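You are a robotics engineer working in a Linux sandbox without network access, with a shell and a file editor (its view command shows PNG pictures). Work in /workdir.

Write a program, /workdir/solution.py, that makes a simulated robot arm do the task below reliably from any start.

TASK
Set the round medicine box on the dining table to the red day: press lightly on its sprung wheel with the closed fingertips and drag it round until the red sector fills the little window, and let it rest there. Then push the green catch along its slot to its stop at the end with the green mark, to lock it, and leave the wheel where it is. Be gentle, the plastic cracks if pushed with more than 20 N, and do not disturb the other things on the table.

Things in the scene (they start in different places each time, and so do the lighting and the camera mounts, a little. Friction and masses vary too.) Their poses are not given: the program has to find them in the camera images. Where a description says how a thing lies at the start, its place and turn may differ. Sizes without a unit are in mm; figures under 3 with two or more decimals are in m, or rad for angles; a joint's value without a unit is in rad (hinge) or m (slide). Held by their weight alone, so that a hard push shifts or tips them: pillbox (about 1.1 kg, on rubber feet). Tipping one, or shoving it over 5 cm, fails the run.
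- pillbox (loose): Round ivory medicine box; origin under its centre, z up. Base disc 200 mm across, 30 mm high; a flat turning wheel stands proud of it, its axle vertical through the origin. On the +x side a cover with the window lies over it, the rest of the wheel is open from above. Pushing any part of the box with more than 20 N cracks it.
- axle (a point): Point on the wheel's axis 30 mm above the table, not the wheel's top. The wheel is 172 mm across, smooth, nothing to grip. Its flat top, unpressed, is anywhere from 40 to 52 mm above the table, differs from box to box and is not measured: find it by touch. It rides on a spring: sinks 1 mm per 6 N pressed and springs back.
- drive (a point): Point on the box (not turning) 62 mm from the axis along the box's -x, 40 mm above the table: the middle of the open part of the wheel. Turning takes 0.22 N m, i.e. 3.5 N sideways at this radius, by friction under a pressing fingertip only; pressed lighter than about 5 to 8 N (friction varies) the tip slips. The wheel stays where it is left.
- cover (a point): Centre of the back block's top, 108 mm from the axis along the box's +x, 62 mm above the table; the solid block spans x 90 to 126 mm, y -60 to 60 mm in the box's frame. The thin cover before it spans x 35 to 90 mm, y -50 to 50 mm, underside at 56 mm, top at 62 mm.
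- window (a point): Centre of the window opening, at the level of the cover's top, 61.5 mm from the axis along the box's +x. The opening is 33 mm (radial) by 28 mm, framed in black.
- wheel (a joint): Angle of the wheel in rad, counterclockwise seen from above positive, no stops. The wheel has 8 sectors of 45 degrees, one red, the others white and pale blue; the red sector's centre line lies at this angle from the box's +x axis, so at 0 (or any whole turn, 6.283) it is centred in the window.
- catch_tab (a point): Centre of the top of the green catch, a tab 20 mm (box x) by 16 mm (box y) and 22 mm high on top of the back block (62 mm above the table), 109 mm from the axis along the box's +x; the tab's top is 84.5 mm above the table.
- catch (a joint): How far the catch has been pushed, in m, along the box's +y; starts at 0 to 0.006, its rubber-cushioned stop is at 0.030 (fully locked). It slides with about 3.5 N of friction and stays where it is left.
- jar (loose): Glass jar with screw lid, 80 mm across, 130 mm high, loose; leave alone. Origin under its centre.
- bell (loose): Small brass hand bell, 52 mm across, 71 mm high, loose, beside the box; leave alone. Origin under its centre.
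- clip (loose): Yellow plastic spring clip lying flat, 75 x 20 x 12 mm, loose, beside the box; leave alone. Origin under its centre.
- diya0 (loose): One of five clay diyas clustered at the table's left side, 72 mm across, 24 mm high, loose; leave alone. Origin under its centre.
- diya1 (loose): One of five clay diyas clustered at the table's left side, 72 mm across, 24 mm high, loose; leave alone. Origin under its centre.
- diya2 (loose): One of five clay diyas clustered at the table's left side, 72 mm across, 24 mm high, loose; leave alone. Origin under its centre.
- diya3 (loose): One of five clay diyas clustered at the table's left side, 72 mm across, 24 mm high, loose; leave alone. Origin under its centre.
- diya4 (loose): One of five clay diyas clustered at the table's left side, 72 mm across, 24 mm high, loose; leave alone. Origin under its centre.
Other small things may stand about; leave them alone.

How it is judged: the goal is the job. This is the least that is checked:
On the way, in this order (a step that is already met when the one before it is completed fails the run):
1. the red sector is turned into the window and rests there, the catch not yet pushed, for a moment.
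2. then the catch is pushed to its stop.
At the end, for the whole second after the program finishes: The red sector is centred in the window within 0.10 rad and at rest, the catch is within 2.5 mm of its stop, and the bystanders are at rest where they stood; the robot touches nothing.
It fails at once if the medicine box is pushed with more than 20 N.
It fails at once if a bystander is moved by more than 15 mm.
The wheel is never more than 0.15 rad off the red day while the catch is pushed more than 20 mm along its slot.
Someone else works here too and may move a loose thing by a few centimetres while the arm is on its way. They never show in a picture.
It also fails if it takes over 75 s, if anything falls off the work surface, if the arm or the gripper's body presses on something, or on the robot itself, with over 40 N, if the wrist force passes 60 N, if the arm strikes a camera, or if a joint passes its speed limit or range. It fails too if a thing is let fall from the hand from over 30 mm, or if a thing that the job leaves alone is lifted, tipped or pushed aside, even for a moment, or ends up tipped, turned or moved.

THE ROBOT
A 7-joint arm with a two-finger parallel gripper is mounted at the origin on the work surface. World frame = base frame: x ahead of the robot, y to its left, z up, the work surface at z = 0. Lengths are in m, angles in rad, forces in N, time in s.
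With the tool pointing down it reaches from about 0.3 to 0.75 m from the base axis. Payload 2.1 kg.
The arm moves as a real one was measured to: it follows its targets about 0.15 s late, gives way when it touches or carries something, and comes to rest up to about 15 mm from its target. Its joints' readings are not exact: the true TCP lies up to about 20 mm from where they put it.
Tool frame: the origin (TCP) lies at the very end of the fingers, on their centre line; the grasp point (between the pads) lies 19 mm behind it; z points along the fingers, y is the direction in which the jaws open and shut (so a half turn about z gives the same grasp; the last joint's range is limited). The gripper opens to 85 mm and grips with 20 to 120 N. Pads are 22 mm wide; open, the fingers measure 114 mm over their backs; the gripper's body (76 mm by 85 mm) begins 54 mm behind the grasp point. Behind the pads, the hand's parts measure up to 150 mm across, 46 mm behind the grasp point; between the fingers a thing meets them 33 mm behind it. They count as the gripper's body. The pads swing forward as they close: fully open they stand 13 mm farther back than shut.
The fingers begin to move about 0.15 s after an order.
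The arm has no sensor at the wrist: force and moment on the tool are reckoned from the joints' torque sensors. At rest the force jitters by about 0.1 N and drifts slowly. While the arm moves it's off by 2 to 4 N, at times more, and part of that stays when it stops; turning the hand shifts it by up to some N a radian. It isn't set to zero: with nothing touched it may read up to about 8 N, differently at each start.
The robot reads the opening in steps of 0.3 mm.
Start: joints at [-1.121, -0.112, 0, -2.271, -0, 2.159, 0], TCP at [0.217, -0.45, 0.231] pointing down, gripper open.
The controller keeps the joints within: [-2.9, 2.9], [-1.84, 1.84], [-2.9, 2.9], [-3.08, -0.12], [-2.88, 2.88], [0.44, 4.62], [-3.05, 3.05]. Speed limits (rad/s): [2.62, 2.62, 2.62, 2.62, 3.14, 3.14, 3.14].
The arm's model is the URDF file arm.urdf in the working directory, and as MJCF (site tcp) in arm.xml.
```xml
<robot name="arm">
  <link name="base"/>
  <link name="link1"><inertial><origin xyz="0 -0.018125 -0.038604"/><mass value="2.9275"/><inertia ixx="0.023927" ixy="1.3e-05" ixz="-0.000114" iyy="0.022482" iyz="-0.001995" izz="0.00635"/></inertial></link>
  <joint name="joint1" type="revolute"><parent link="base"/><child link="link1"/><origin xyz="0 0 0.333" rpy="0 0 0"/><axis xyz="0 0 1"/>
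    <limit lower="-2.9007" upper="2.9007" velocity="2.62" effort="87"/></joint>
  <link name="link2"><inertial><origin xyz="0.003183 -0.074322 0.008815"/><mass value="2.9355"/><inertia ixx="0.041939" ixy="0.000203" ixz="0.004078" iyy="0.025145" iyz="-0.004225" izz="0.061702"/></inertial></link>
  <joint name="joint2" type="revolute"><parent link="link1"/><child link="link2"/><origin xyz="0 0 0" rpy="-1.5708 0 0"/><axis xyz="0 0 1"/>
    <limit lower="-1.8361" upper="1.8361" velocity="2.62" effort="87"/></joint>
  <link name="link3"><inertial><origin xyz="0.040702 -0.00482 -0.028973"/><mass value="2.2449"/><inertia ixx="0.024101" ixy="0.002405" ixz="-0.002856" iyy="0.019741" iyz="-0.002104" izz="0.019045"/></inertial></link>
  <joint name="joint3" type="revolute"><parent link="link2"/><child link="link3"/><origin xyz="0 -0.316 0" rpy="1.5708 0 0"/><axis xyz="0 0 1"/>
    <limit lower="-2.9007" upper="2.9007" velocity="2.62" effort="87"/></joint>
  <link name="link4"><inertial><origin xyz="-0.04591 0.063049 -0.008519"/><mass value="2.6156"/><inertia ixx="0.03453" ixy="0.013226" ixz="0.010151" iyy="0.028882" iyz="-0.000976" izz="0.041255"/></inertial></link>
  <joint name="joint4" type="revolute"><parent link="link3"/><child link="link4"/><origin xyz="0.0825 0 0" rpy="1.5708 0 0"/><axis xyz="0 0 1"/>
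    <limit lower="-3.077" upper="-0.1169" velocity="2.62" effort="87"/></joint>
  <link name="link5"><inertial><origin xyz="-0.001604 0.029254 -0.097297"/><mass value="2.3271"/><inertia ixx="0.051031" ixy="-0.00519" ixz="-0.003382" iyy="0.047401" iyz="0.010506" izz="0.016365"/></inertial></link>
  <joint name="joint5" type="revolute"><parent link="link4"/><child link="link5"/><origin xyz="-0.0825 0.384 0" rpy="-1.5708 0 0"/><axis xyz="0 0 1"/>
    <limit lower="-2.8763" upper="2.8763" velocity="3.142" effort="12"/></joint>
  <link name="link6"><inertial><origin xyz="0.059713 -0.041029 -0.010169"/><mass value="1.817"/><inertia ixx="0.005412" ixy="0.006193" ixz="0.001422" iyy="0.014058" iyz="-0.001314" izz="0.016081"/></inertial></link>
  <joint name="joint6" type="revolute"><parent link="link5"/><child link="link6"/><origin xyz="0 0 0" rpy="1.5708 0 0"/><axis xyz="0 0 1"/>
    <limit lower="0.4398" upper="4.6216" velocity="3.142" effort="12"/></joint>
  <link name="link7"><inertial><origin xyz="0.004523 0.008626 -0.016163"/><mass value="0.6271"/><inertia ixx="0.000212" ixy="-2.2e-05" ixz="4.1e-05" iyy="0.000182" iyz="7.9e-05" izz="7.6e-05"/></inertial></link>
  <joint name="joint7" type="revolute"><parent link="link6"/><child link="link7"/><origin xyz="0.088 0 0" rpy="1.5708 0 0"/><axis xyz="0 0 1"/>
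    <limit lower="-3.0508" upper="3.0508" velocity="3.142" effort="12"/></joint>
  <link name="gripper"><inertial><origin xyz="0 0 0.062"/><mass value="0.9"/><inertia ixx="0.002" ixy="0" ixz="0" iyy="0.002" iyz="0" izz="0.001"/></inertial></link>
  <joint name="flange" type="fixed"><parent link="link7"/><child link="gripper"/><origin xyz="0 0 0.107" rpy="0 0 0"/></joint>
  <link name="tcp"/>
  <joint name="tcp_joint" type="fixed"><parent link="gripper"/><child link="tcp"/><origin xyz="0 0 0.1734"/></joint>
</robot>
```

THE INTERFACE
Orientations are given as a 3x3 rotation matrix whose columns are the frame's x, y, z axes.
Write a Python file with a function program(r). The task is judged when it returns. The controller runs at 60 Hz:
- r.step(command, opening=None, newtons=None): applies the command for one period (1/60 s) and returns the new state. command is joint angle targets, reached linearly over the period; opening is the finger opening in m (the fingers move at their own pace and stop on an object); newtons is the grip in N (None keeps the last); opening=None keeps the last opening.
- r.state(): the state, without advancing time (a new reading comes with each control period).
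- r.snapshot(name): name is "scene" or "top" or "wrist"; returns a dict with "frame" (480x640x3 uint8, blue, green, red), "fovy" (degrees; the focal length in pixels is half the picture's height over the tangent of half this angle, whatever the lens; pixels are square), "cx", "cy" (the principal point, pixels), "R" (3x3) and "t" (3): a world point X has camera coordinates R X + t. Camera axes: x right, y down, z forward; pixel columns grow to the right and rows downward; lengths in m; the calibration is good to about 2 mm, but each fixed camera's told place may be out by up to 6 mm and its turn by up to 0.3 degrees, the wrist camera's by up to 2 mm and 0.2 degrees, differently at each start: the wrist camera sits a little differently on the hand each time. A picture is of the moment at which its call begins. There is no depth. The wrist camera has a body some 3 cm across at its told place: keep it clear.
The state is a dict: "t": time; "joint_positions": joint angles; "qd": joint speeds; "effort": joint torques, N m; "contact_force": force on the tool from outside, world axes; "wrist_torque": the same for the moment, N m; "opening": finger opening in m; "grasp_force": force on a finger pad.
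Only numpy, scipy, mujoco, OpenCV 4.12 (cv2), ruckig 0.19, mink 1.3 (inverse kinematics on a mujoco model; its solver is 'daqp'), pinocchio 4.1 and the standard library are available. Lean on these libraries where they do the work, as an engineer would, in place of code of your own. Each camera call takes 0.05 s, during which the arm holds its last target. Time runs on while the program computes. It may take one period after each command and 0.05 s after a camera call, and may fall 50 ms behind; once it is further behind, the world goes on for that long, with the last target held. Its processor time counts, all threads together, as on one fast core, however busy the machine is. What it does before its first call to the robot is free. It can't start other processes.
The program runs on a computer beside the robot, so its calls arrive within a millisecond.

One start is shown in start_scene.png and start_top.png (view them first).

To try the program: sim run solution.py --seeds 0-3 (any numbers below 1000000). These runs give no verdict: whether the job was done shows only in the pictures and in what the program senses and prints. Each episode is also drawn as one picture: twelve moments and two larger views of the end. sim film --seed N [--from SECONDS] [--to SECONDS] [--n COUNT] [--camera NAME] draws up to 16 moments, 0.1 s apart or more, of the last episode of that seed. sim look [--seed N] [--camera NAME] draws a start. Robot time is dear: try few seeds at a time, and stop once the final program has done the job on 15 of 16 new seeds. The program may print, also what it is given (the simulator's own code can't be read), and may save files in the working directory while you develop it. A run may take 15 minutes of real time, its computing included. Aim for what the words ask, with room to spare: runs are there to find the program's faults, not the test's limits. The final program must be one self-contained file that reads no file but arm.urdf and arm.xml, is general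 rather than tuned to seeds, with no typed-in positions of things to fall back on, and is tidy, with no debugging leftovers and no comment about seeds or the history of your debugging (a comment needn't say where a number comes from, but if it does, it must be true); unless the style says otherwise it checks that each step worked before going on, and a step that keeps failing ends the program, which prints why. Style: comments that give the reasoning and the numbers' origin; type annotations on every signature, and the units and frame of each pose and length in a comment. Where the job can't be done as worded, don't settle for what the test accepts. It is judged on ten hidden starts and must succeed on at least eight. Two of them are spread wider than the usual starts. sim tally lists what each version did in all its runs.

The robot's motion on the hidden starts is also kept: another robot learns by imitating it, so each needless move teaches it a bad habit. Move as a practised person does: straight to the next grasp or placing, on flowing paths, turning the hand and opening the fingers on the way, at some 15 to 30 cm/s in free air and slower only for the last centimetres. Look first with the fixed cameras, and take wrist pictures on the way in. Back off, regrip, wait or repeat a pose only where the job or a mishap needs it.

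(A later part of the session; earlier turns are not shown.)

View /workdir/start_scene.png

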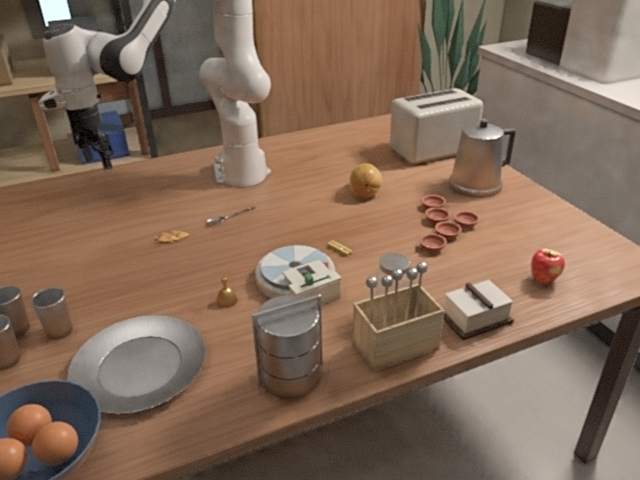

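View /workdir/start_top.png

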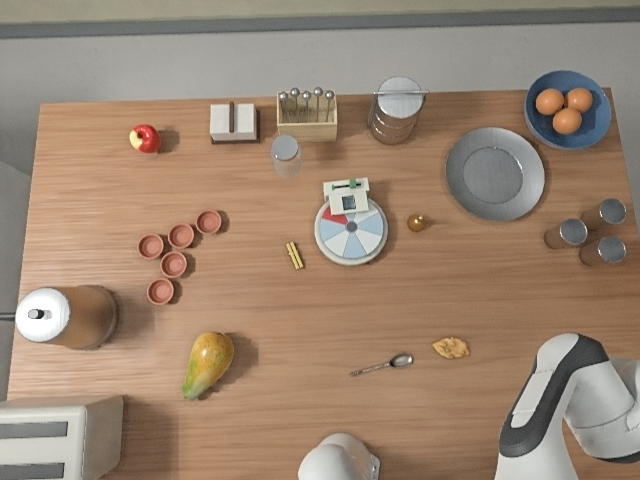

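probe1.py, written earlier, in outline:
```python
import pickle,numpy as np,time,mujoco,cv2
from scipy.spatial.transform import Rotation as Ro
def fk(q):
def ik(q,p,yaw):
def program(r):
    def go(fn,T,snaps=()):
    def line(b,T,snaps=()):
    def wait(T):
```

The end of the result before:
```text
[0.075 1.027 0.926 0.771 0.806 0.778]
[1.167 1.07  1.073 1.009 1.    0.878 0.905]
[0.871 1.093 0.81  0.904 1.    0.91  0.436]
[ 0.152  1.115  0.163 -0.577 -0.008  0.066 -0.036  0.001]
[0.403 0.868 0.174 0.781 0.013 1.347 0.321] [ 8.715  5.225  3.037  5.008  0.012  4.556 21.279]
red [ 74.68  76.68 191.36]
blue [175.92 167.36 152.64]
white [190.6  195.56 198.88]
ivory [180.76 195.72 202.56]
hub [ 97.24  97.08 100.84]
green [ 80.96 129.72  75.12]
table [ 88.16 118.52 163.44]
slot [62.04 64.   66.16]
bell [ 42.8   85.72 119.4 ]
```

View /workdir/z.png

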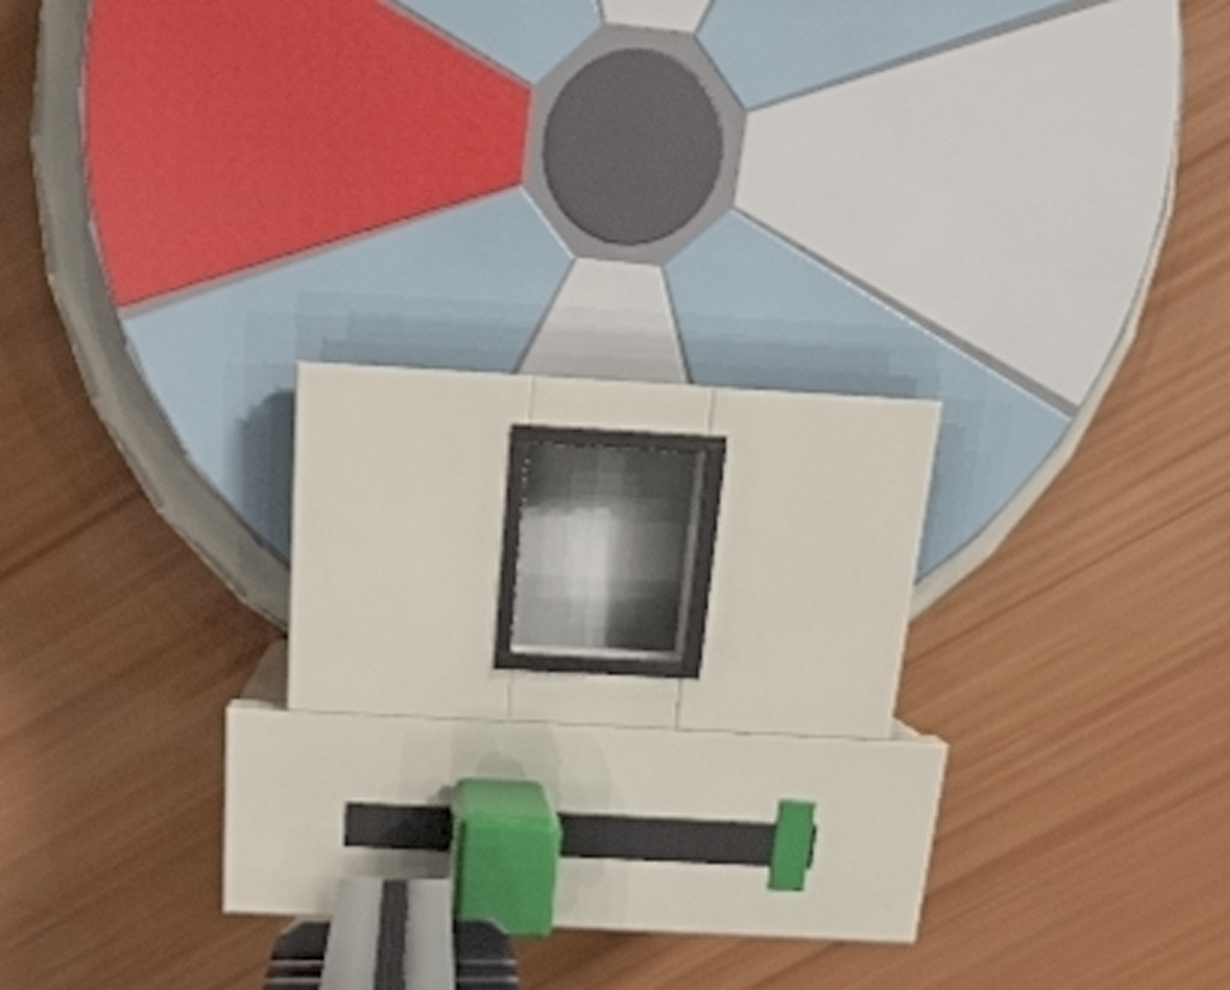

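```bash
cd /workdir; cat > part_vision.py <<'E'
"""Set the medicine box to the red day and lock it.

The box is found with the top camera and then followed with the wrist camera by fitting its known
shape to each picture. The shut fingertips press on the wheel and carry it round, the hand turning
with it so that the tips need not skid; then they push the catch home from the side.

Units are m, rad, N and s. Frames:
  world  the robot's base frame as the joint readings give it. The wrist camera's told pose has the
         same error as the TCP's, so what it sees is right relative to the fingers.
  box    origin on the table under the axle, +x towards the window, z up.
  tool   origin at the fingertips (TCP), z along the fingers, y across the jaws.
A "pose" is (x, y, z, yaw) of the TCP in the world, pointing down; yaw is the tool x axis' heading.
"""
from collections import deque
from collections.abc import Callable
from typing import Any

import cv2
import mink
import mujoco
import numpy as np
from ruckig import InputParameter, OutputParameter, Result, Ruckig, Synchronization
from scipy.optimize import approx_fprime
from scipy.spatial.transform import Rotation

Array = np.ndarray

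# The box, from the task's description (m, box frame).
WHEEL_RADIUS = 0.086
WHEEL_TOP_RANGE = (0.040, 0.052)
DRIVE_RADIUS = 0.062
COVER_TOP = 0.062
COVER = (0.035, 0.090, -0.050, 0.050)  # rectangles are x from, x to, y from, y to
BLOCK = (0.090, 0.126, -0.060, 0.060)
TAB_X, TAB_TOP, TAB_HALF_X, TAB_HALF_Y = 0.109, 0.0845, 0.010, 0.008
CATCH_STOP = 0.030
# Details the description leaves out, measured in wrist pictures (m, box frame).
HUB_RADIUS = 0.014
PAINT_RADIUS = 0.0855
WINDOW_FRAME = (0.0425, 0.0805, -0.0165, 0.0165)
SLOT = (0.1055, 0.1125, -0.040, 0.039)
TAB_Y0 = -0.015  # the tab's centre when the catch is at 0

# The box's state vector: its origin (m) and tilt (rad) in the world, its heading (rad), the wheel's
# angle (rad, box frame), the height of the wheel's top (m, box frame) and the catch's travel (m).
X, Y, Z, ROLL, PITCH, YAW, WHEEL, TOP, CATCH = range(9)
ON_BODY, ON_WHEEL, ON_TAB = range(3)

# Contrasts, as weights on log(blue, green, red). Ratios of channels ignore shadows and exposure.
BRIGHT = np.array([1.0, 1.0, 1.0]) / 3
BLUE = np.array([1.0, 0.0, -1.0])
RED = np.array([0.0, -1.0, 1.0])
GREEN = np.array([-0.5, 1.0, -0.5])

# Outline of the shut gripper as the wrist camera sees it, with a margin (m, tool frame), traced in
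# a wrist picture: fingertips, knuckles, and the linkage out to the picture's sides.
GRIPPER_OUTLINE = np.array([
    [-0.012, 0.110, -0.100], [-0.017, 0.030, -0.047], [-0.016, 0.019, -0.045], [-0.013, 0.017, -0.012],
    [-0.015, 0.010, 0.0], [-0.015, -0.010, 0.0],
    [-0.013, -0.017, -0.012], [-0.016, -0.019, -0.045], [-0.017, -0.030, -0.047], [-0.012, -0.110, -0.100],
])


class Failure(Exception):
    """A step that could not be done; the message says why."""


def wrap(angle: float) -> float:
    """The same angle in [-pi, pi)."""
    return (angle + np.pi) % (2 * np.pi) - np.pi


def heading(angle: float | Array) -> Array:
    """Horizontal unit vector(s) at this angle from +x."""
    return np.stack([np.cos(angle), np.sin(angle), np.zeros_like(angle)], axis=-1)


def corners(rectangle: tuple[float, float, float, float], z: float) -> Array:
    """A level rectangle's corners, counterclockwise (m, box frame)."""
    x0, x1, y0, y1 = rectangle
    return np.array([[x0, y0, z], [x1, y0, z], [x1, y1, z], [x0, y1, z]])


def to_world(box: Array, points: Array, part: int | Array = ON_BODY) -> Array:
    """World positions (m) of points on the box's parts, for the state `box`.

    Points are in the box frame, with the wheel and the catch at 0; wheel points have z from its top.
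    """
    part = np.asarray(part)[..., None]
    c, s = np.cos(box[WHEEL]), np.sin(box[WHEEL])
    turned = points @ np.array([[c, s, 0], [-s, c, 0], [0, 0, 1]]) + [0, 0, box[TOP]]
    local = np.where(part == ON_WHEEL, turned, points) + (part == ON_TAB) * np.array([0, box[CATCH], 0])
    return local @ attitude(box).T + box[:3]


def attitude(box: Array) -> Array:
    """Rotation from the box frame to the world; the tilt is about the world's axes."""
    return Rotation.from_euler("zyx", box[[YAW, PITCH, ROLL]]).as_matrix()


# ---------------------------------------------------------------- seeing

class Picture:
    """A snapshot with its pinhole model and a mask of the pixels that the gripper leaves free."""

    def __init__(self, shot: dict[str, Any], gripper: Array | None = None) -> None:
        """`gripper` is the gripper's outline (m, world), for wrist pictures."""
        self.frame = shot["frame"]
        height, width = self.frame.shape[:2]
        self.focal = height / 2 / np.tan(np.radians(shot["fovy"]) / 2)  # pixels
        self.centre = np.array([shot["cx"], shot["cy"]])  # pixels
        self.rotation, self.shift = np.asarray(shot["R"]), np.asarray(shot["t"])  # world to camera
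        self.eye = -self.rotation.T @ self.shift  # m, world
        self.free = np.ones((height, width), np.uint8)
        if gripper is not None:
            outline = self.project(gripper)
            below = [[outline[-1, 0], 2 * height], [outline[0, 0], 2 * height]]
            cv2.fillPoly(self.free, [np.vstack([outline, below]).astype(np.int32)], 0)

    def project(self, points: Array) -> Array:
        """Pixels (column, row) of world points (m)."""
        seen = points @ self.rotation.T + self.shift
        return self.centre + self.focal * seen[..., :2] / np.maximum(seen[..., 2:], 1e-3)

    def sample(self, pixels: Array) -> tuple[Array, Array]:
        """Log colours at a 2-D array of pixels, and which of them are in view."""
        where = pixels.astype(np.float32)
        colour = cv2.remap(self.frame, where, None, cv2.INTER_LINEAR, borderMode=cv2.BORDER_REPLICATE)
        # The offset keeps the noise of near-black pixels from looking like contrast.
        return np.log(colour + np.float32(10)), cv2.remap(self.free, where, None, cv2.INTER_NEAREST) > 0


class Edges:
    """Points along the box's painted and moulded edges, with the contrast to expect across each."""

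    def __init__(self) -> None:
        rows: list[Array] = []

        def add(start: Array, end: Array, part: int, contrast: Array) -> None:
            """An edge that has more of `contrast` on its left, sampled about every 4 mm."""
            length = np.linalg.norm(end - start)
            count = max(1, round(length / 0.004))
            for share in (np.arange(count) + 0.5) / count:
                rows.append(np.r_[start + share * (end - start), (end - start) / length, contrast, part])

        def add_arc(radius: float, angles: Array, contrast: Array) -> None:
            for a, b in zip(angles, angles[1:]):
                add(radius * heading(a), radius * heading(b), ON_WHEEL, contrast)

        # Contrasts are scaled so that a good edge is a step of 0.5 or more. The white sectors hardly
        # differ from the ivory body, so only the red one and the blue ones (the odd ones) are used.
        for sector in (0, 1, 3, 5, 7):
            contrast = 3 * BLUE if sector else RED
            a, b = (sector - 0.5) * np.pi / 4, (sector + 0.5) * np.pi / 4
            add(0.022 * heading(a), 0.082 * heading(a), ON_WHEEL, contrast)
            add(0.082 * heading(b), 0.022 * heading(b), ON_WHEEL, contrast)
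            add_arc(PAINT_RADIUS, np.linspace(a + 0.05, b - 0.05, 15), contrast)
        add_arc(HUB_RADIUS, np.linspace(0, 2 * np.pi, 21), -1.5 * BRIGHT)
        for rectangle, sides, contrast in ((COVER, (0, 2, 3), 2 * BRIGHT), (BLOCK, (0, 1, 2), 2 * BRIGHT),
                                           (WINDOW_FRAME, (0, 1, 2, 3), -BRIGHT), (SLOT, (0, 2), -BRIGHT)):
            corner = corners(rectangle, COVER_TOP)
            for side in sides:
                add(corner[side], corner[(side + 1) % 4], ON_BODY, contrast)
        table = np.array(rows)
        self.points, self.along, self.contrast = table[:, :3], table[:, 3:6], table[:, 6:9]
        self.part = table[:, 9].astype(int)


EDGES = Edges()


def under_cover(box: Array, points: Array, eye: Array) -> Array:
    """Which world points (m) the cover or the block hides from `eye` (m, world), with 4 mm to spare."""
    local, origin = (points - box[:3]) @ attitude(box), (eye - box[:3]) @ attitude(box)
    hidden = np.zeros(len(points), bool)
    for z in (COVER_TOP - 0.006, COVER_TOP):
        x, y, _ = (local + (origin - local) * (z - local[:, 2:]) / (origin[2] - local[:, 2:])).T
        for x0, x1, y0, y1 in (COVER, BLOCK):
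            hidden |= (x > x0 - 0.004) & (x < x1 + 0.004) & (y > y0 - 0.004) & (y < y1 + 0.004)
    return hidden


def find_edges(picture: Picture, box: Array, reach: float) -> tuple[Array, Array, Array, Array]:
    """Look across each modelled edge, `reach` (m) to either side, for the step that belongs there.

    Returns per edge point: the unit normal and the offset along it (pixels), whether the point is in
    view, and whether a step was found.
    """
    world = to_world(box, EDGES.points, EDGES.part)
    pixels = picture.project(world)
    along = picture.project(to_world(box, EDGES.points + 1e-3 * EDGES.along, EDGES.part)) - pixels
    normal = np.c_[along[:, 1], -along[:, 0]] / np.linalg.norm(along, axis=1, keepdims=True)
    half = int(np.clip(reach * picture.focal / np.linalg.norm(picture.eye - box[:3]), 2, 30)) + 2
    offsets = np.arange(-half, half + 1)
    colour, free = picture.sample(pixels[:, None] + offsets[:, None] * normal[:, None])
    profile = np.einsum("nkc,nc->nk", colour, EDGES.contrast)
    step = profile[:, 3:] + profile[:, 2:-1] - profile[:, 1:-2] - profile[:, :-3]
    step /= 2
    best = np.clip(step.argmax(axis=1), 1, step.shape[1] - 2)
    left, peak, right = (step[np.arange(len(best)), best + k] for k in (-1, 0, 1))
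    vertex = 0.5 * (left - right) / np.minimum(left - 2 * peak + right, -1e-6)
    in_view = free.all(axis=1) & ~((EDGES.part == ON_WHEEL) & under_cover(box, world, picture.eye))
    found = in_view & (peak > 0.15) & (peak >= np.maximum(left, right))
    return normal, offsets[best] + 1.5 + np.clip(vertex, -1, 1), in_view, found


def fit_box(picture: Picture, start: Array, prior: Array, covariance: Array) -> tuple[Array, Array, Array]:
    """Fit the box's state to the picture's edges from `start`, given an earlier estimate `prior`.

    Returns the state, its covariance, and per edge point +1 (fits), -1 (does not) or 0 (out of view).
    """
    box, stiffness = start.copy(), np.linalg.inv(covariance)
    for reach, tolerance in ((0.009, 4.0), (0.005, 2.0), (0.003, 1.0), (0.002, 1.0)):  # m, pixels
        normal, offset, in_view, found = find_edges(picture, box, reach)

        def across(state: Array) -> Array:
            return (picture.project(to_world(state, EDGES.points, EDGES.part)) * normal).sum(axis=1)

        slope = approx_fprime(box, across, 1e-6)
        miss = np.zeros(len(offset))
        for _ in range(5):  # Cauchy weights, so that shadows and hidden edges do not pull
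            weighted = slope.T * (found / (1 + (miss / tolerance) ** 2) / tolerance ** 2)
            information = weighted @ slope + stiffness
            change = np.linalg.solve(information, weighted @ offset + stiffness @ (prior - box))
            miss = offset - slope @ change
        box += change
    return box, np.linalg.inv(information), np.where(found & (np.abs(miss) < 1.5), 1, -1) * in_view


def search_box(picture: Picture, guesses: list[Array], reach: float, cover: bool = True) -> Array:
    """The best of `guesses` (states at one place), each slid up to `reach` (m) over the table.

    The picture is flattened onto the wheel's plane and compared with a painted plan of the box in three
    layers: pale, blue and red. Hidden pixels count neither way.
    """
    cell, half = 0.005, 30  # m; cells from the axle to the plan's edge
    centre = to_world(guesses[0], np.zeros(3), ON_WHEEL)
    slide = round(reach / cell)
    span = np.arange(-half - slide, half + slide + 1) * cell
    grid = centre + np.stack([*np.meshgrid(span, span), np.zeros((len(span), len(span)))], axis=-1)
    colour, free = picture.sample(picture.project(grid))
    # Each threshold lies between measured values: blue/red is -0.55 on the table, -0.05 on white and
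    # +0.13 on pale blue; red/green is 0.3 on the table and 0.85 on the red sector.
    layers = np.dstack([(colour @ BLUE + 0.28) / 0.1, (colour @ BLUE - 0.04) / 0.08, (colour @ RED - 0.58) / 0.1])
    layers = (np.clip(layers, -1, 1) * free[..., None]).astype(np.float32)

    def plan(box: Array) -> Array:
        canvas = np.zeros((2 * half + 1, 2 * half + 1, 3), np.float32)

        def paint(points: Array, part: int, value: tuple[float, float, float]) -> None:
            ray = to_world(box, points, part) - picture.eye
            flat = picture.eye + ray * (centre[2] - picture.eye[2]) / ray[:, 2:]
            cv2.fillConvexPoly(canvas, np.int32(16 * ((flat - centre)[:, :2] / cell + half)), value, shift=4)

        circle = heading(np.linspace(0, 2 * np.pi, 24, endpoint=False))
        paint(0.125 * circle + [0, 0, 0.015], ON_BODY, (-0.5, 0, 0))  # bare table round the base
        paint(0.105 * circle + [0, 0, 0.015], ON_BODY, (0, 0, 0))
        paint(0.097 * circle + [0, 0, 0.030], ON_BODY, (1, 0, 0))
        for sector in range(8):
            wedge = np.vstack([np.zeros(3), WHEEL_RADIUS * heading((sector + np.linspace(-0.5, 0.5, 4)) * np.pi / 4)])
            paint(wedge, ON_WHEEL, (-1, 0, 3) if sector == 0 else (1, 1 if sector % 2 else -1, -0.4))
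        for rectangle in (COVER, BLOCK) if cover else ():
            paint(corners(rectangle, COVER_TOP), ON_BODY, (1, -1, -0.4))
        return canvas

    matches = [cv2.minMaxLoc(cv2.matchTemplate(layers, plan(guess), cv2.TM_CCORR)) for guess in guesses]
    best = int(np.argmax([match[1] for match in matches]))
    box = guesses[best].copy()
    box[[X, Y]] += (np.array(matches[best][3]) - slide) * cell
    return box


def varied(box: Array, index: int, changes: Array) -> list[Array]:
    """Copies of the state with one entry changed by each of `changes`."""
    return [box + change * np.eye(len(box))[index] for change in changes]


def locate_box(picture: Picture) -> tuple[Array, Array, Array]:
    """Find the box anywhere within the arm's reach; returns what `fit_box` does."""
    box = np.zeros(9)
    box[[X, TOP, CATCH]] = 0.5, np.mean(WHEEL_TOP_RANGE), 0.003  # the search is centred mid-reach
    turn = np.linspace(-np.pi, np.pi, 48, endpoint=False)
    box = search_box(picture, varied(box, WHEEL, turn[::3]), 0.36, cover=False)
    # Then turn the body under the wheel until the cover fits, and the wheel under the cover.
    bodies = varied(box, YAW, turn)
    for body in bodies:
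        body[WHEEL] -= body[YAW]
    box = search_box(picture, bodies, 0.02)
    box = search_box(picture, varied(box, WHEEL, np.linspace(-0.4, 0.4, 9)), 0.01)
    spread = np.array([0.02, 0.02, 0.003, 0.005, 0.005, 0.2, 0.2, 0.004, 0.003])
    return fit_box(picture, box, box, np.diag(spread ** 2))
E
cat > tv.py <<'E'
import pickle,glob,time
from part_vision import *
from probe1 import fk
np.set_printoptions(precision=4,suppress=True,linewidth=150)
def draw(P,b,ok,S=1):
    im=cv2.resize(P.frame,None,fx=S,fy=S,interpolation=cv2.INTER_CUBIC);im[cv2.resize(P.free,None,fx=S,fy=S)==0]+=np.uint8(40)
    for p,o in zip(P.project(to_world(b,EDGES.points,EDGES.part)),ok):
        if o:cv2.circle(im,tuple(np.int32((p+.5)*S)),1,(0,255,0) if o>0 else (255,0,255),-1)
    return im
if __name__=='__main__':
  st=[pickle.load(open(f,'rb')) for f in sorted(glob.glob('d/start*'))];o=[]
  for i in range(1,13):
    c=dict(st[i==2]['top']);c['frame']=cv2.imread(f'pics/look_{i}.png');P=Picture(c);t=time.process_time()
    b,C,ok=locate_box(P);print(i,b,(ok>0).sum(),(ok<0).sum(),time.process_time()-t)
    u,v=P.project(b[:3]).astype(int)*3;o.append(draw(P,b,ok,3)[v-200:v+140,u-170:u+170])
  cv2.imwrite('z.png',cv2.vconcat([cv2.hconcat(o[i:i+4]) for i in (0,4,8)]))
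  log,pics=pickle.load(open('d/p1.pk','rb'));b,C,ok=locate_box(Picture(pics[0][2]));print(b);o=[]
  for s,n,c in pics[2:]:
    if n!='wrist':continue
    p,R,_=fk(s['joint_positions']);P=Picture(c,GRIPPER_OUTLINE@R.T+p);t=time.process_time()
    g=search_box(P,varied(b,YAW,np.linspace(-.4,.4,9)),.07);t1=time.process_time()
    C=C+np.diag(np.array([.02,.02,.005,.01,.01,.1,.005,.0005,0])**2)
    b,C,ok=fit_box(P,g,b,C);print(s['t'],g[[0,1,5]],b,(ok>0).sum(),(ok<0).sum(),round(t1-t,3),round(time.process_time()-t1,3));o.append(draw(P,b,ok))
  cv2.imwrite('z2.png',cv2.vconcat([cv2.hconcat(o[i:i+3]) for i in (0,3,7)]))
  ax=np.arange(-.1,.14,.0002);ay=np.arange(-.1,.1,.0002);G=np.stack([*np.meshgrid(ax,ay),np.full((len(ay),len(ax)),.062)],-1)
  im=cv2.remap(P.frame,P.project(to_world(b,G)).astype(np.float32),None,cv2.INTER_CUBIC)
  for k in range(0,1200,50):cv2.line(im,(k,0),(k,1000),(255,0,0));cv2.line(im,(0,k),(1200,k),(255,0,0))
  cv2.imwrite('z3.png',cv2.resize(im[150:850,600:],None,fx=1.6,fy=1.6))
E
python tv.py
```

View /workdir/z.png

View /workdir/z2.png

View /workdir/z3.png

```text
1 [ 0.4968 -0.0622  0.0022 -0.0002 -0.0009 -0.5853 -1.6153  0.0489  0.003 ] 322 25 0.3055700109999999
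2 [ 0.602   0.0615  0.0029 -0.0004 -0.002   0.4521  2.2266  0.0443  0.003 ] 311 33 0.28968533100000005
3 [ 0.5417 -0.0041 -0.0051  0.0012  0.0023 -0.1794 -2.6612  0.0513  0.003 ] 307 33 0.34795850800000006
4 [ 0.546  -0.0813 -0.0002  0.0001 -0.0007  0.3888  1.1443  0.0493  0.003 ] 304 28 0.3449752400000001
5 [ 0.5053 -0.126  -0.0082  0.003   0.0022 -0.8979  3.658   0.0513  0.003 ] 304 37 0.3275761119999996
6 [ 0.4983 -0.103  -0.0003  0.0003 -0.0008 -0.0221  0.9474  0.0489  0.003 ] 310 21 0.2536776340000002
7 [ 0.5902 -0.0857  0.0008 -0.0002 -0.0011 -0.5765 -0.7509  0.0505  0.003 ] 294 31 0.2820981539999998
8 [ 0.5788  0.0704 -0.0018  0.0006  0.0012 -0.6286  2.1593  0.0502  0.003 ] 311 30 0.34862237799999996
9 [ 0.56    0.1779  0.      0.0006  0.0001  0.2502 -1.3379  0.046   0.003 ] 315 29 0.34345203800000057
10 [ 0.5838 -0.0188 -0.0061  0.0011  0.0037  0.0819 -2.0882  0.053   0.003 ] 306 34 0.3081470570000002
11 [ 0.5614 -0.1081 -0.0049  0.001  -0.0003 -0.3781  3.2038  0.0462  0.003 ] 323 24 0.2877633570000002
12 [ 0.5336 -0.0939 -0.0071  0.0033  0.003  -0.9982  1.4181  0.0556  0.003 ] 293 53 0.3094909820000007
[ 0.4968 -0.0622  0.0022 -0.0002 -0.0009 -0.5853 -1.6153  0.0489  0.003 ]
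1.4333 [ 0.5018 -0.0772 -0.5853] [ 0.4988 -0.0801  0.0032  0.0077 -0.0125 -0.5766 -1.6124  0.0488  0.003 ] 145 22 0.025 0.009
1.8167 [ 0.5038 -0.0751 -0.5766] [ 0.5044 -0.0775  0.0031  0.0052 -0.0175 -0.5745 -1.615   0.0502  0.003 ] 236 14 0.028 0.015
2.2 [ 0.5044 -0.0775 -0.5745] [ 0.5052 -0.076   0.0067 -0.0039 -0.0133 -0.5842 -1.6153  0.0502  0.003 ] 84 0 0.036 0.011
3.35 [ 0.5052 -0.076  -0.5842] [ 0.5059 -0.075   0.0082 -0.0085 -0.0067 -0.5759 -1.6154  0.0503  0.003 ] 81 0 0.034 0.013
4.15 [ 0.5059 -0.07   -0.5759] [ 0.5049 -0.0751  0.0076 -0.0214  0.0019 -0.5822 -1.6155  0.0503  0.003 ] 69 0 0.032 0.012
5.55 [ 0.5049 -0.0701 -0.4822] [ 0.5031 -0.0741  0.0006 -0.0097  0.0194 -0.5401 -1.633   0.0515  0.003 ] 27 20 0.034 0.013
7.35 [ 0.5031 -0.0691 -0.5401] [ 0.5033 -0.0721  0.0046 -0.0058  0.0177 -0.5666 -1.6339  0.0516  0.003 ] 34 0 0.026 0.009
9.75 [ 0.5033 -0.0721 -0.5666] [ 0.5016 -0.0714  0.0058  0.0071  0.0192 -0.5615 -1.6256  0.0503  0.003 ] 79 18 0.026 0.01
10.65 [ 0.5016 -0.0714 -0.5615] [ 0.5022 -0.0722  0.0045  0.0113  0.0146 -0.565  -1.6281  0.0501  0.003 ] 122 22 0.025 0.01
12.05 [ 0.5022 -0.0722 -0.565 ] [ 0.5021 -0.0756  0.0054 -0.0091 -0.0139 -0.5854 -1.6203  0.0487  0.003 ] 227 13 0.027 0.01
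```

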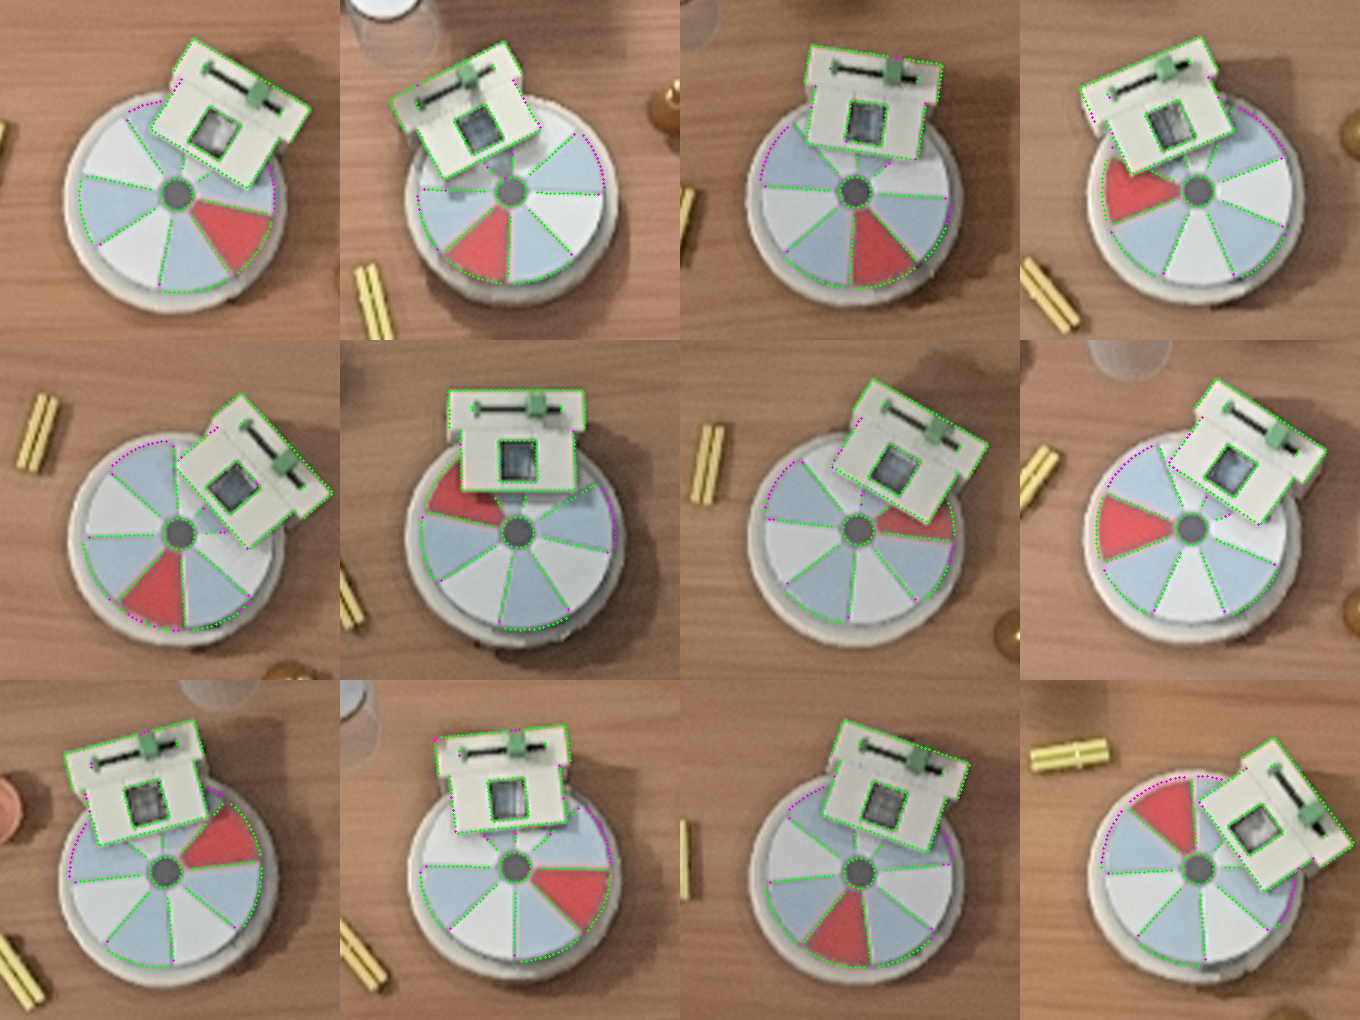

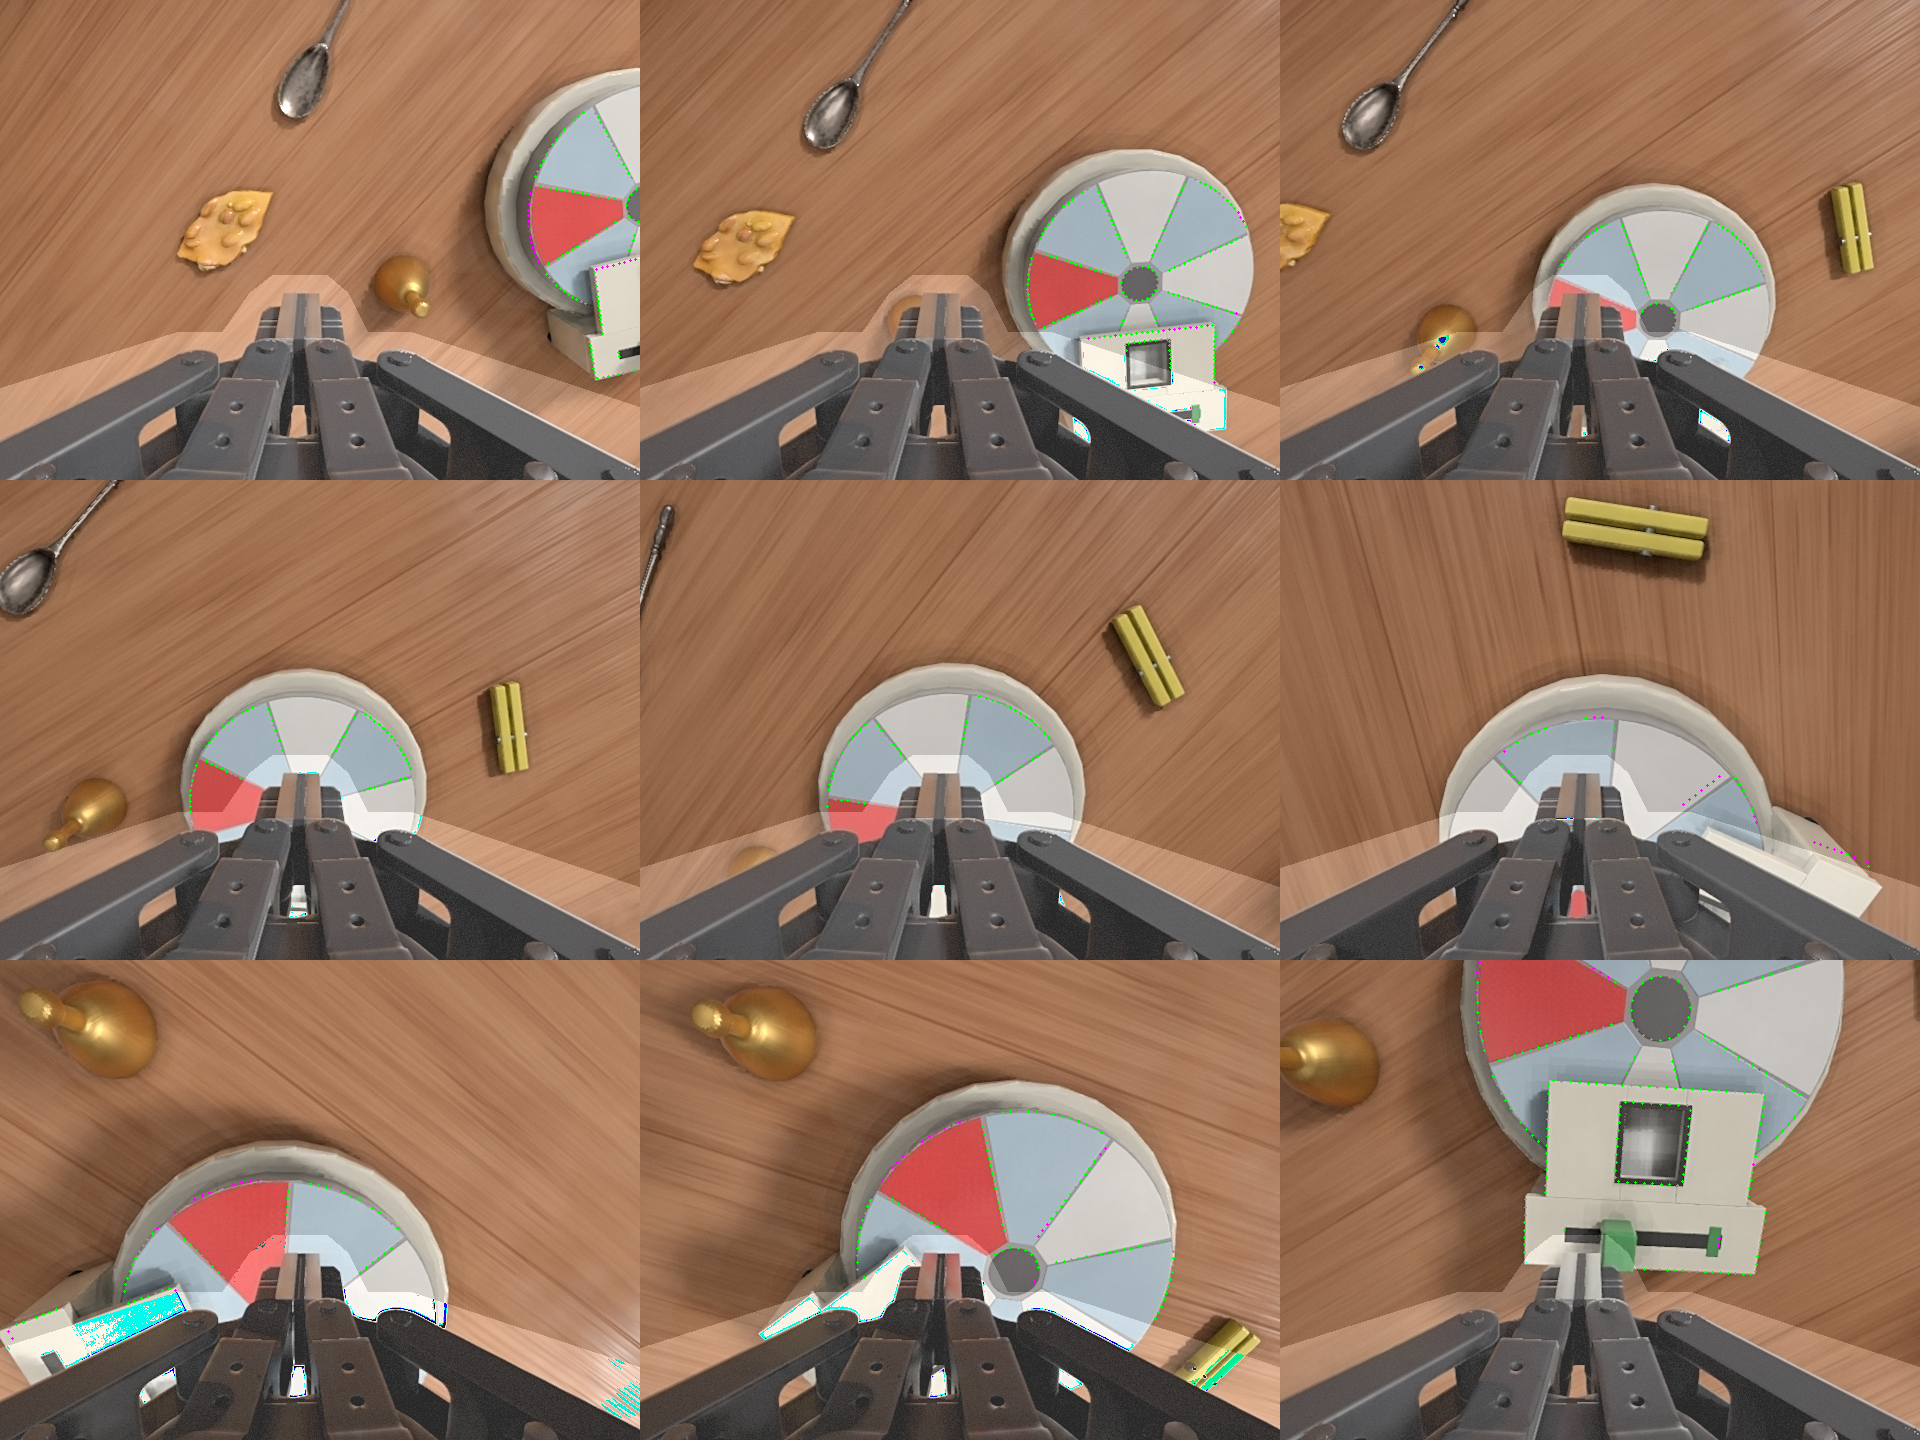

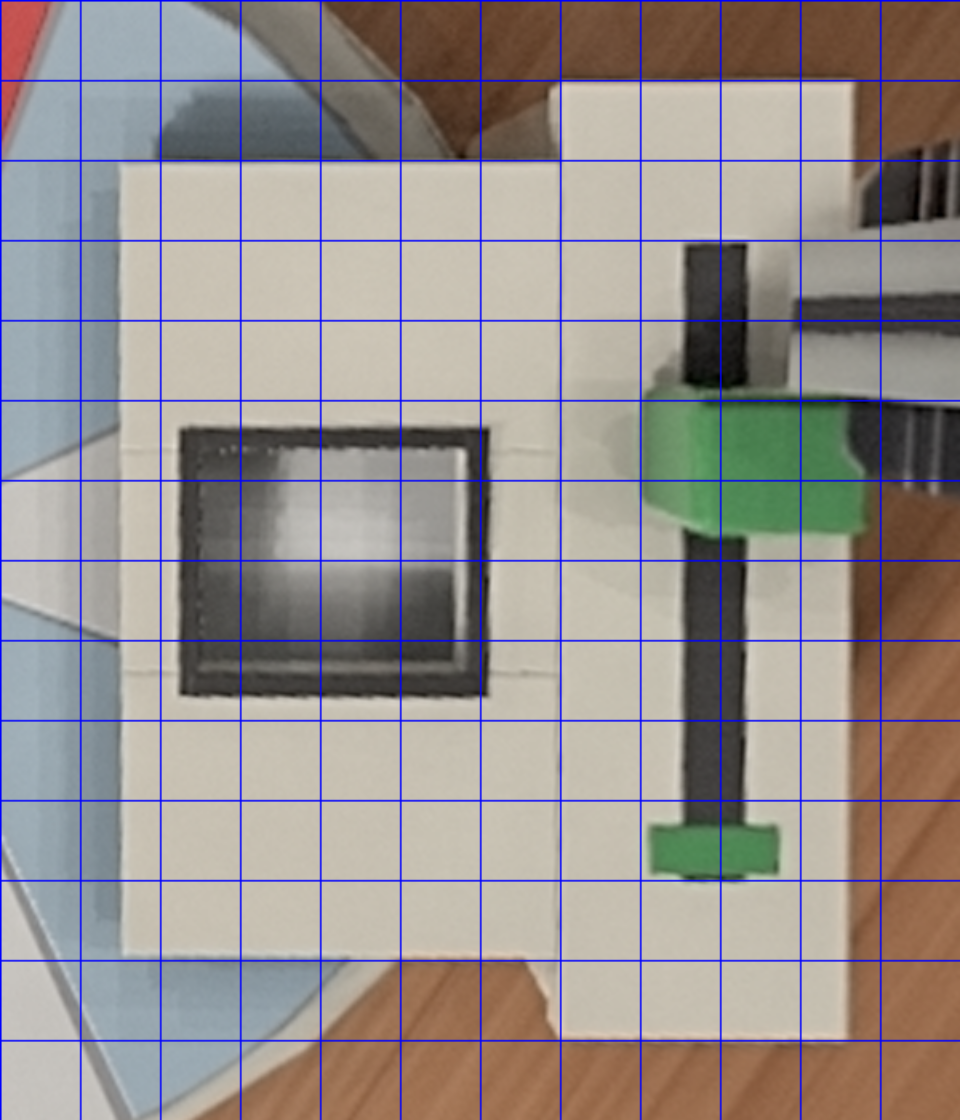

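```bash
cd /workdir; cat > ba.py <<'E'
from tv import *
from scipy.optimize import least_squares
log,pics=pickle.load(open('d/p1.pk','rb'));b0,C0,ok=locate_box(Picture(pics[0][2]));D=[]
b=b0.copy();b[:2]=.503,-.075;b[Z]=.005
for s,n,c in pics[2:]:
    if n!='wrist':continue
    p,R,_=fk(s['joint_positions']);P=Picture(c,GRIPPER_OUTLINE@R.T+p)
    C=np.diag(np.array([.02,.02,.005,.02,.02,.03,.005,.001,.001])**2)
    g,_,ok=fit_box(P,b,b,C);g,_,ok=fit_box(P,g,b,C);nr,off,iv,fd=find_edges(P,g,.003)
    D.append((P,g,nr,P.project(to_world(g,EDGES.points,EDGES.part))+nr*off[:,None],fd))
r=np.linalg.norm(EDGES.points[:,:2],axis=1);w=EDGES.part==1;rad=EDGES.points*[1,1,0]/r[:,None]
left=np.c_[-EDGES.along[:,1],EDGES.along[:,0],0*r]
side=w&(abs((rad*EDGES.along).sum(1))>.9);rim=w&~side&(r>.05);hub=w&(r<.02)
def res(x,usek=1):
    k,dr,g0,g1,dh,zh,th,h,gr=x[:9];o=[]
    pts=EDGES.points+rad*(dr*rim+dh*hub)[:,None]+left*(side*(g0+g1*r)+gr*(EDGES.contrast[:,1]==-1)*(EDGES.contrast[:,0]==0))[:,None]+np.outer(hub,[0,0,zh]);
    for i,(P,g,nr,px,fd) in enumerate(D):
        s=np.r_[x[9+6*i:15+6*i],th,h,0];u=(P.project(to_world(s,pts,EDGES.part))-P.centre)/P.focal
        u=u*(1+usek*k*(u**2).sum(1,keepdims=True))*P.focal+P.centre;o.append(((u-px)*nr).sum(1)[fd]);o.append(s[3:5]*10)
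    return np.concatenate(o)
x0=np.r_[[0]*6,b0[6],b0[7],0,np.concatenate([d[1][:6] for d in D])]
for usek in (0,1):
    s=least_squares(res,x0,loss='cauchy',f_scale=.5,x_scale=.01,args=(usek,));print(s.cost,np.median(abs(s.fun)),s.x[:9]*1e3);print(s.x[9:].reshape(-1,6))
E
python ba.py
```

```text
61.75076623238149 0.2103344887140845 [ -465.547     -0.3281    -0.3587     0.9824     0.2577     0.0733 -1616.1266    50.4513     0.8171]
[[ 0.4985 -0.0813  0.0024 -0.0087 -0.0159 -0.5769]
 [ 0.5034 -0.078   0.0047  0.002  -0.0148 -0.5764]
 [ 0.5011 -0.0771  0.0104 -0.0273  0.0337 -0.5861]
 [ 0.5024 -0.0742  0.0082  0.0022  0.0422 -0.5867]
 [ 0.5026 -0.0743  0.0068 -0.0129  0.0397 -0.5881]
 [ 0.5067 -0.0736  0.0067 -0.018  -0.0737 -0.5702]
 [ 0.5019 -0.0716  0.0062 -0.0054  0.0375 -0.5866]
 [ 0.5042 -0.0711  0.0073  0.0073 -0.0295 -0.5734]
 [ 0.5045 -0.0724  0.0061  0.0039 -0.0339 -0.5787]
 [ 0.5027 -0.0771  0.0038 -0.0351 -0.0208 -0.5861]]
61.41517146163003 0.21690196151638352 [   -7.529     -0.3136    -0.3429     0.5566     0.2665     0.0249 -1616.4154    50.3592     0.8276]
[[ 0.4985 -0.0807  0.004  -0.0017 -0.0215 -0.5756]
 [ 0.5034 -0.0776  0.0055  0.0083 -0.0183 -0.5742]
 [ 0.5011 -0.077   0.0106 -0.0254  0.0337 -0.5852]
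 [ 0.5023 -0.0743  0.0083  0.0017  0.0431 -0.5867]
 [ 0.5025 -0.0743  0.007  -0.0134  0.0411 -0.5882]
 [ 0.5069 -0.0736  0.0068 -0.0173 -0.0762 -0.5691]
 [ 0.5019 -0.0716  0.0064 -0.005   0.0378 -0.5864]
 [ 0.5043 -0.0712  0.0075  0.0058 -0.0307 -0.574 ]
 [ 0.5045 -0.0723  0.0064  0.0063 -0.0341 -0.5779]
 [ 0.5025 -0.0769  0.0044 -0.0329 -0.0183 -0.5857]]
```

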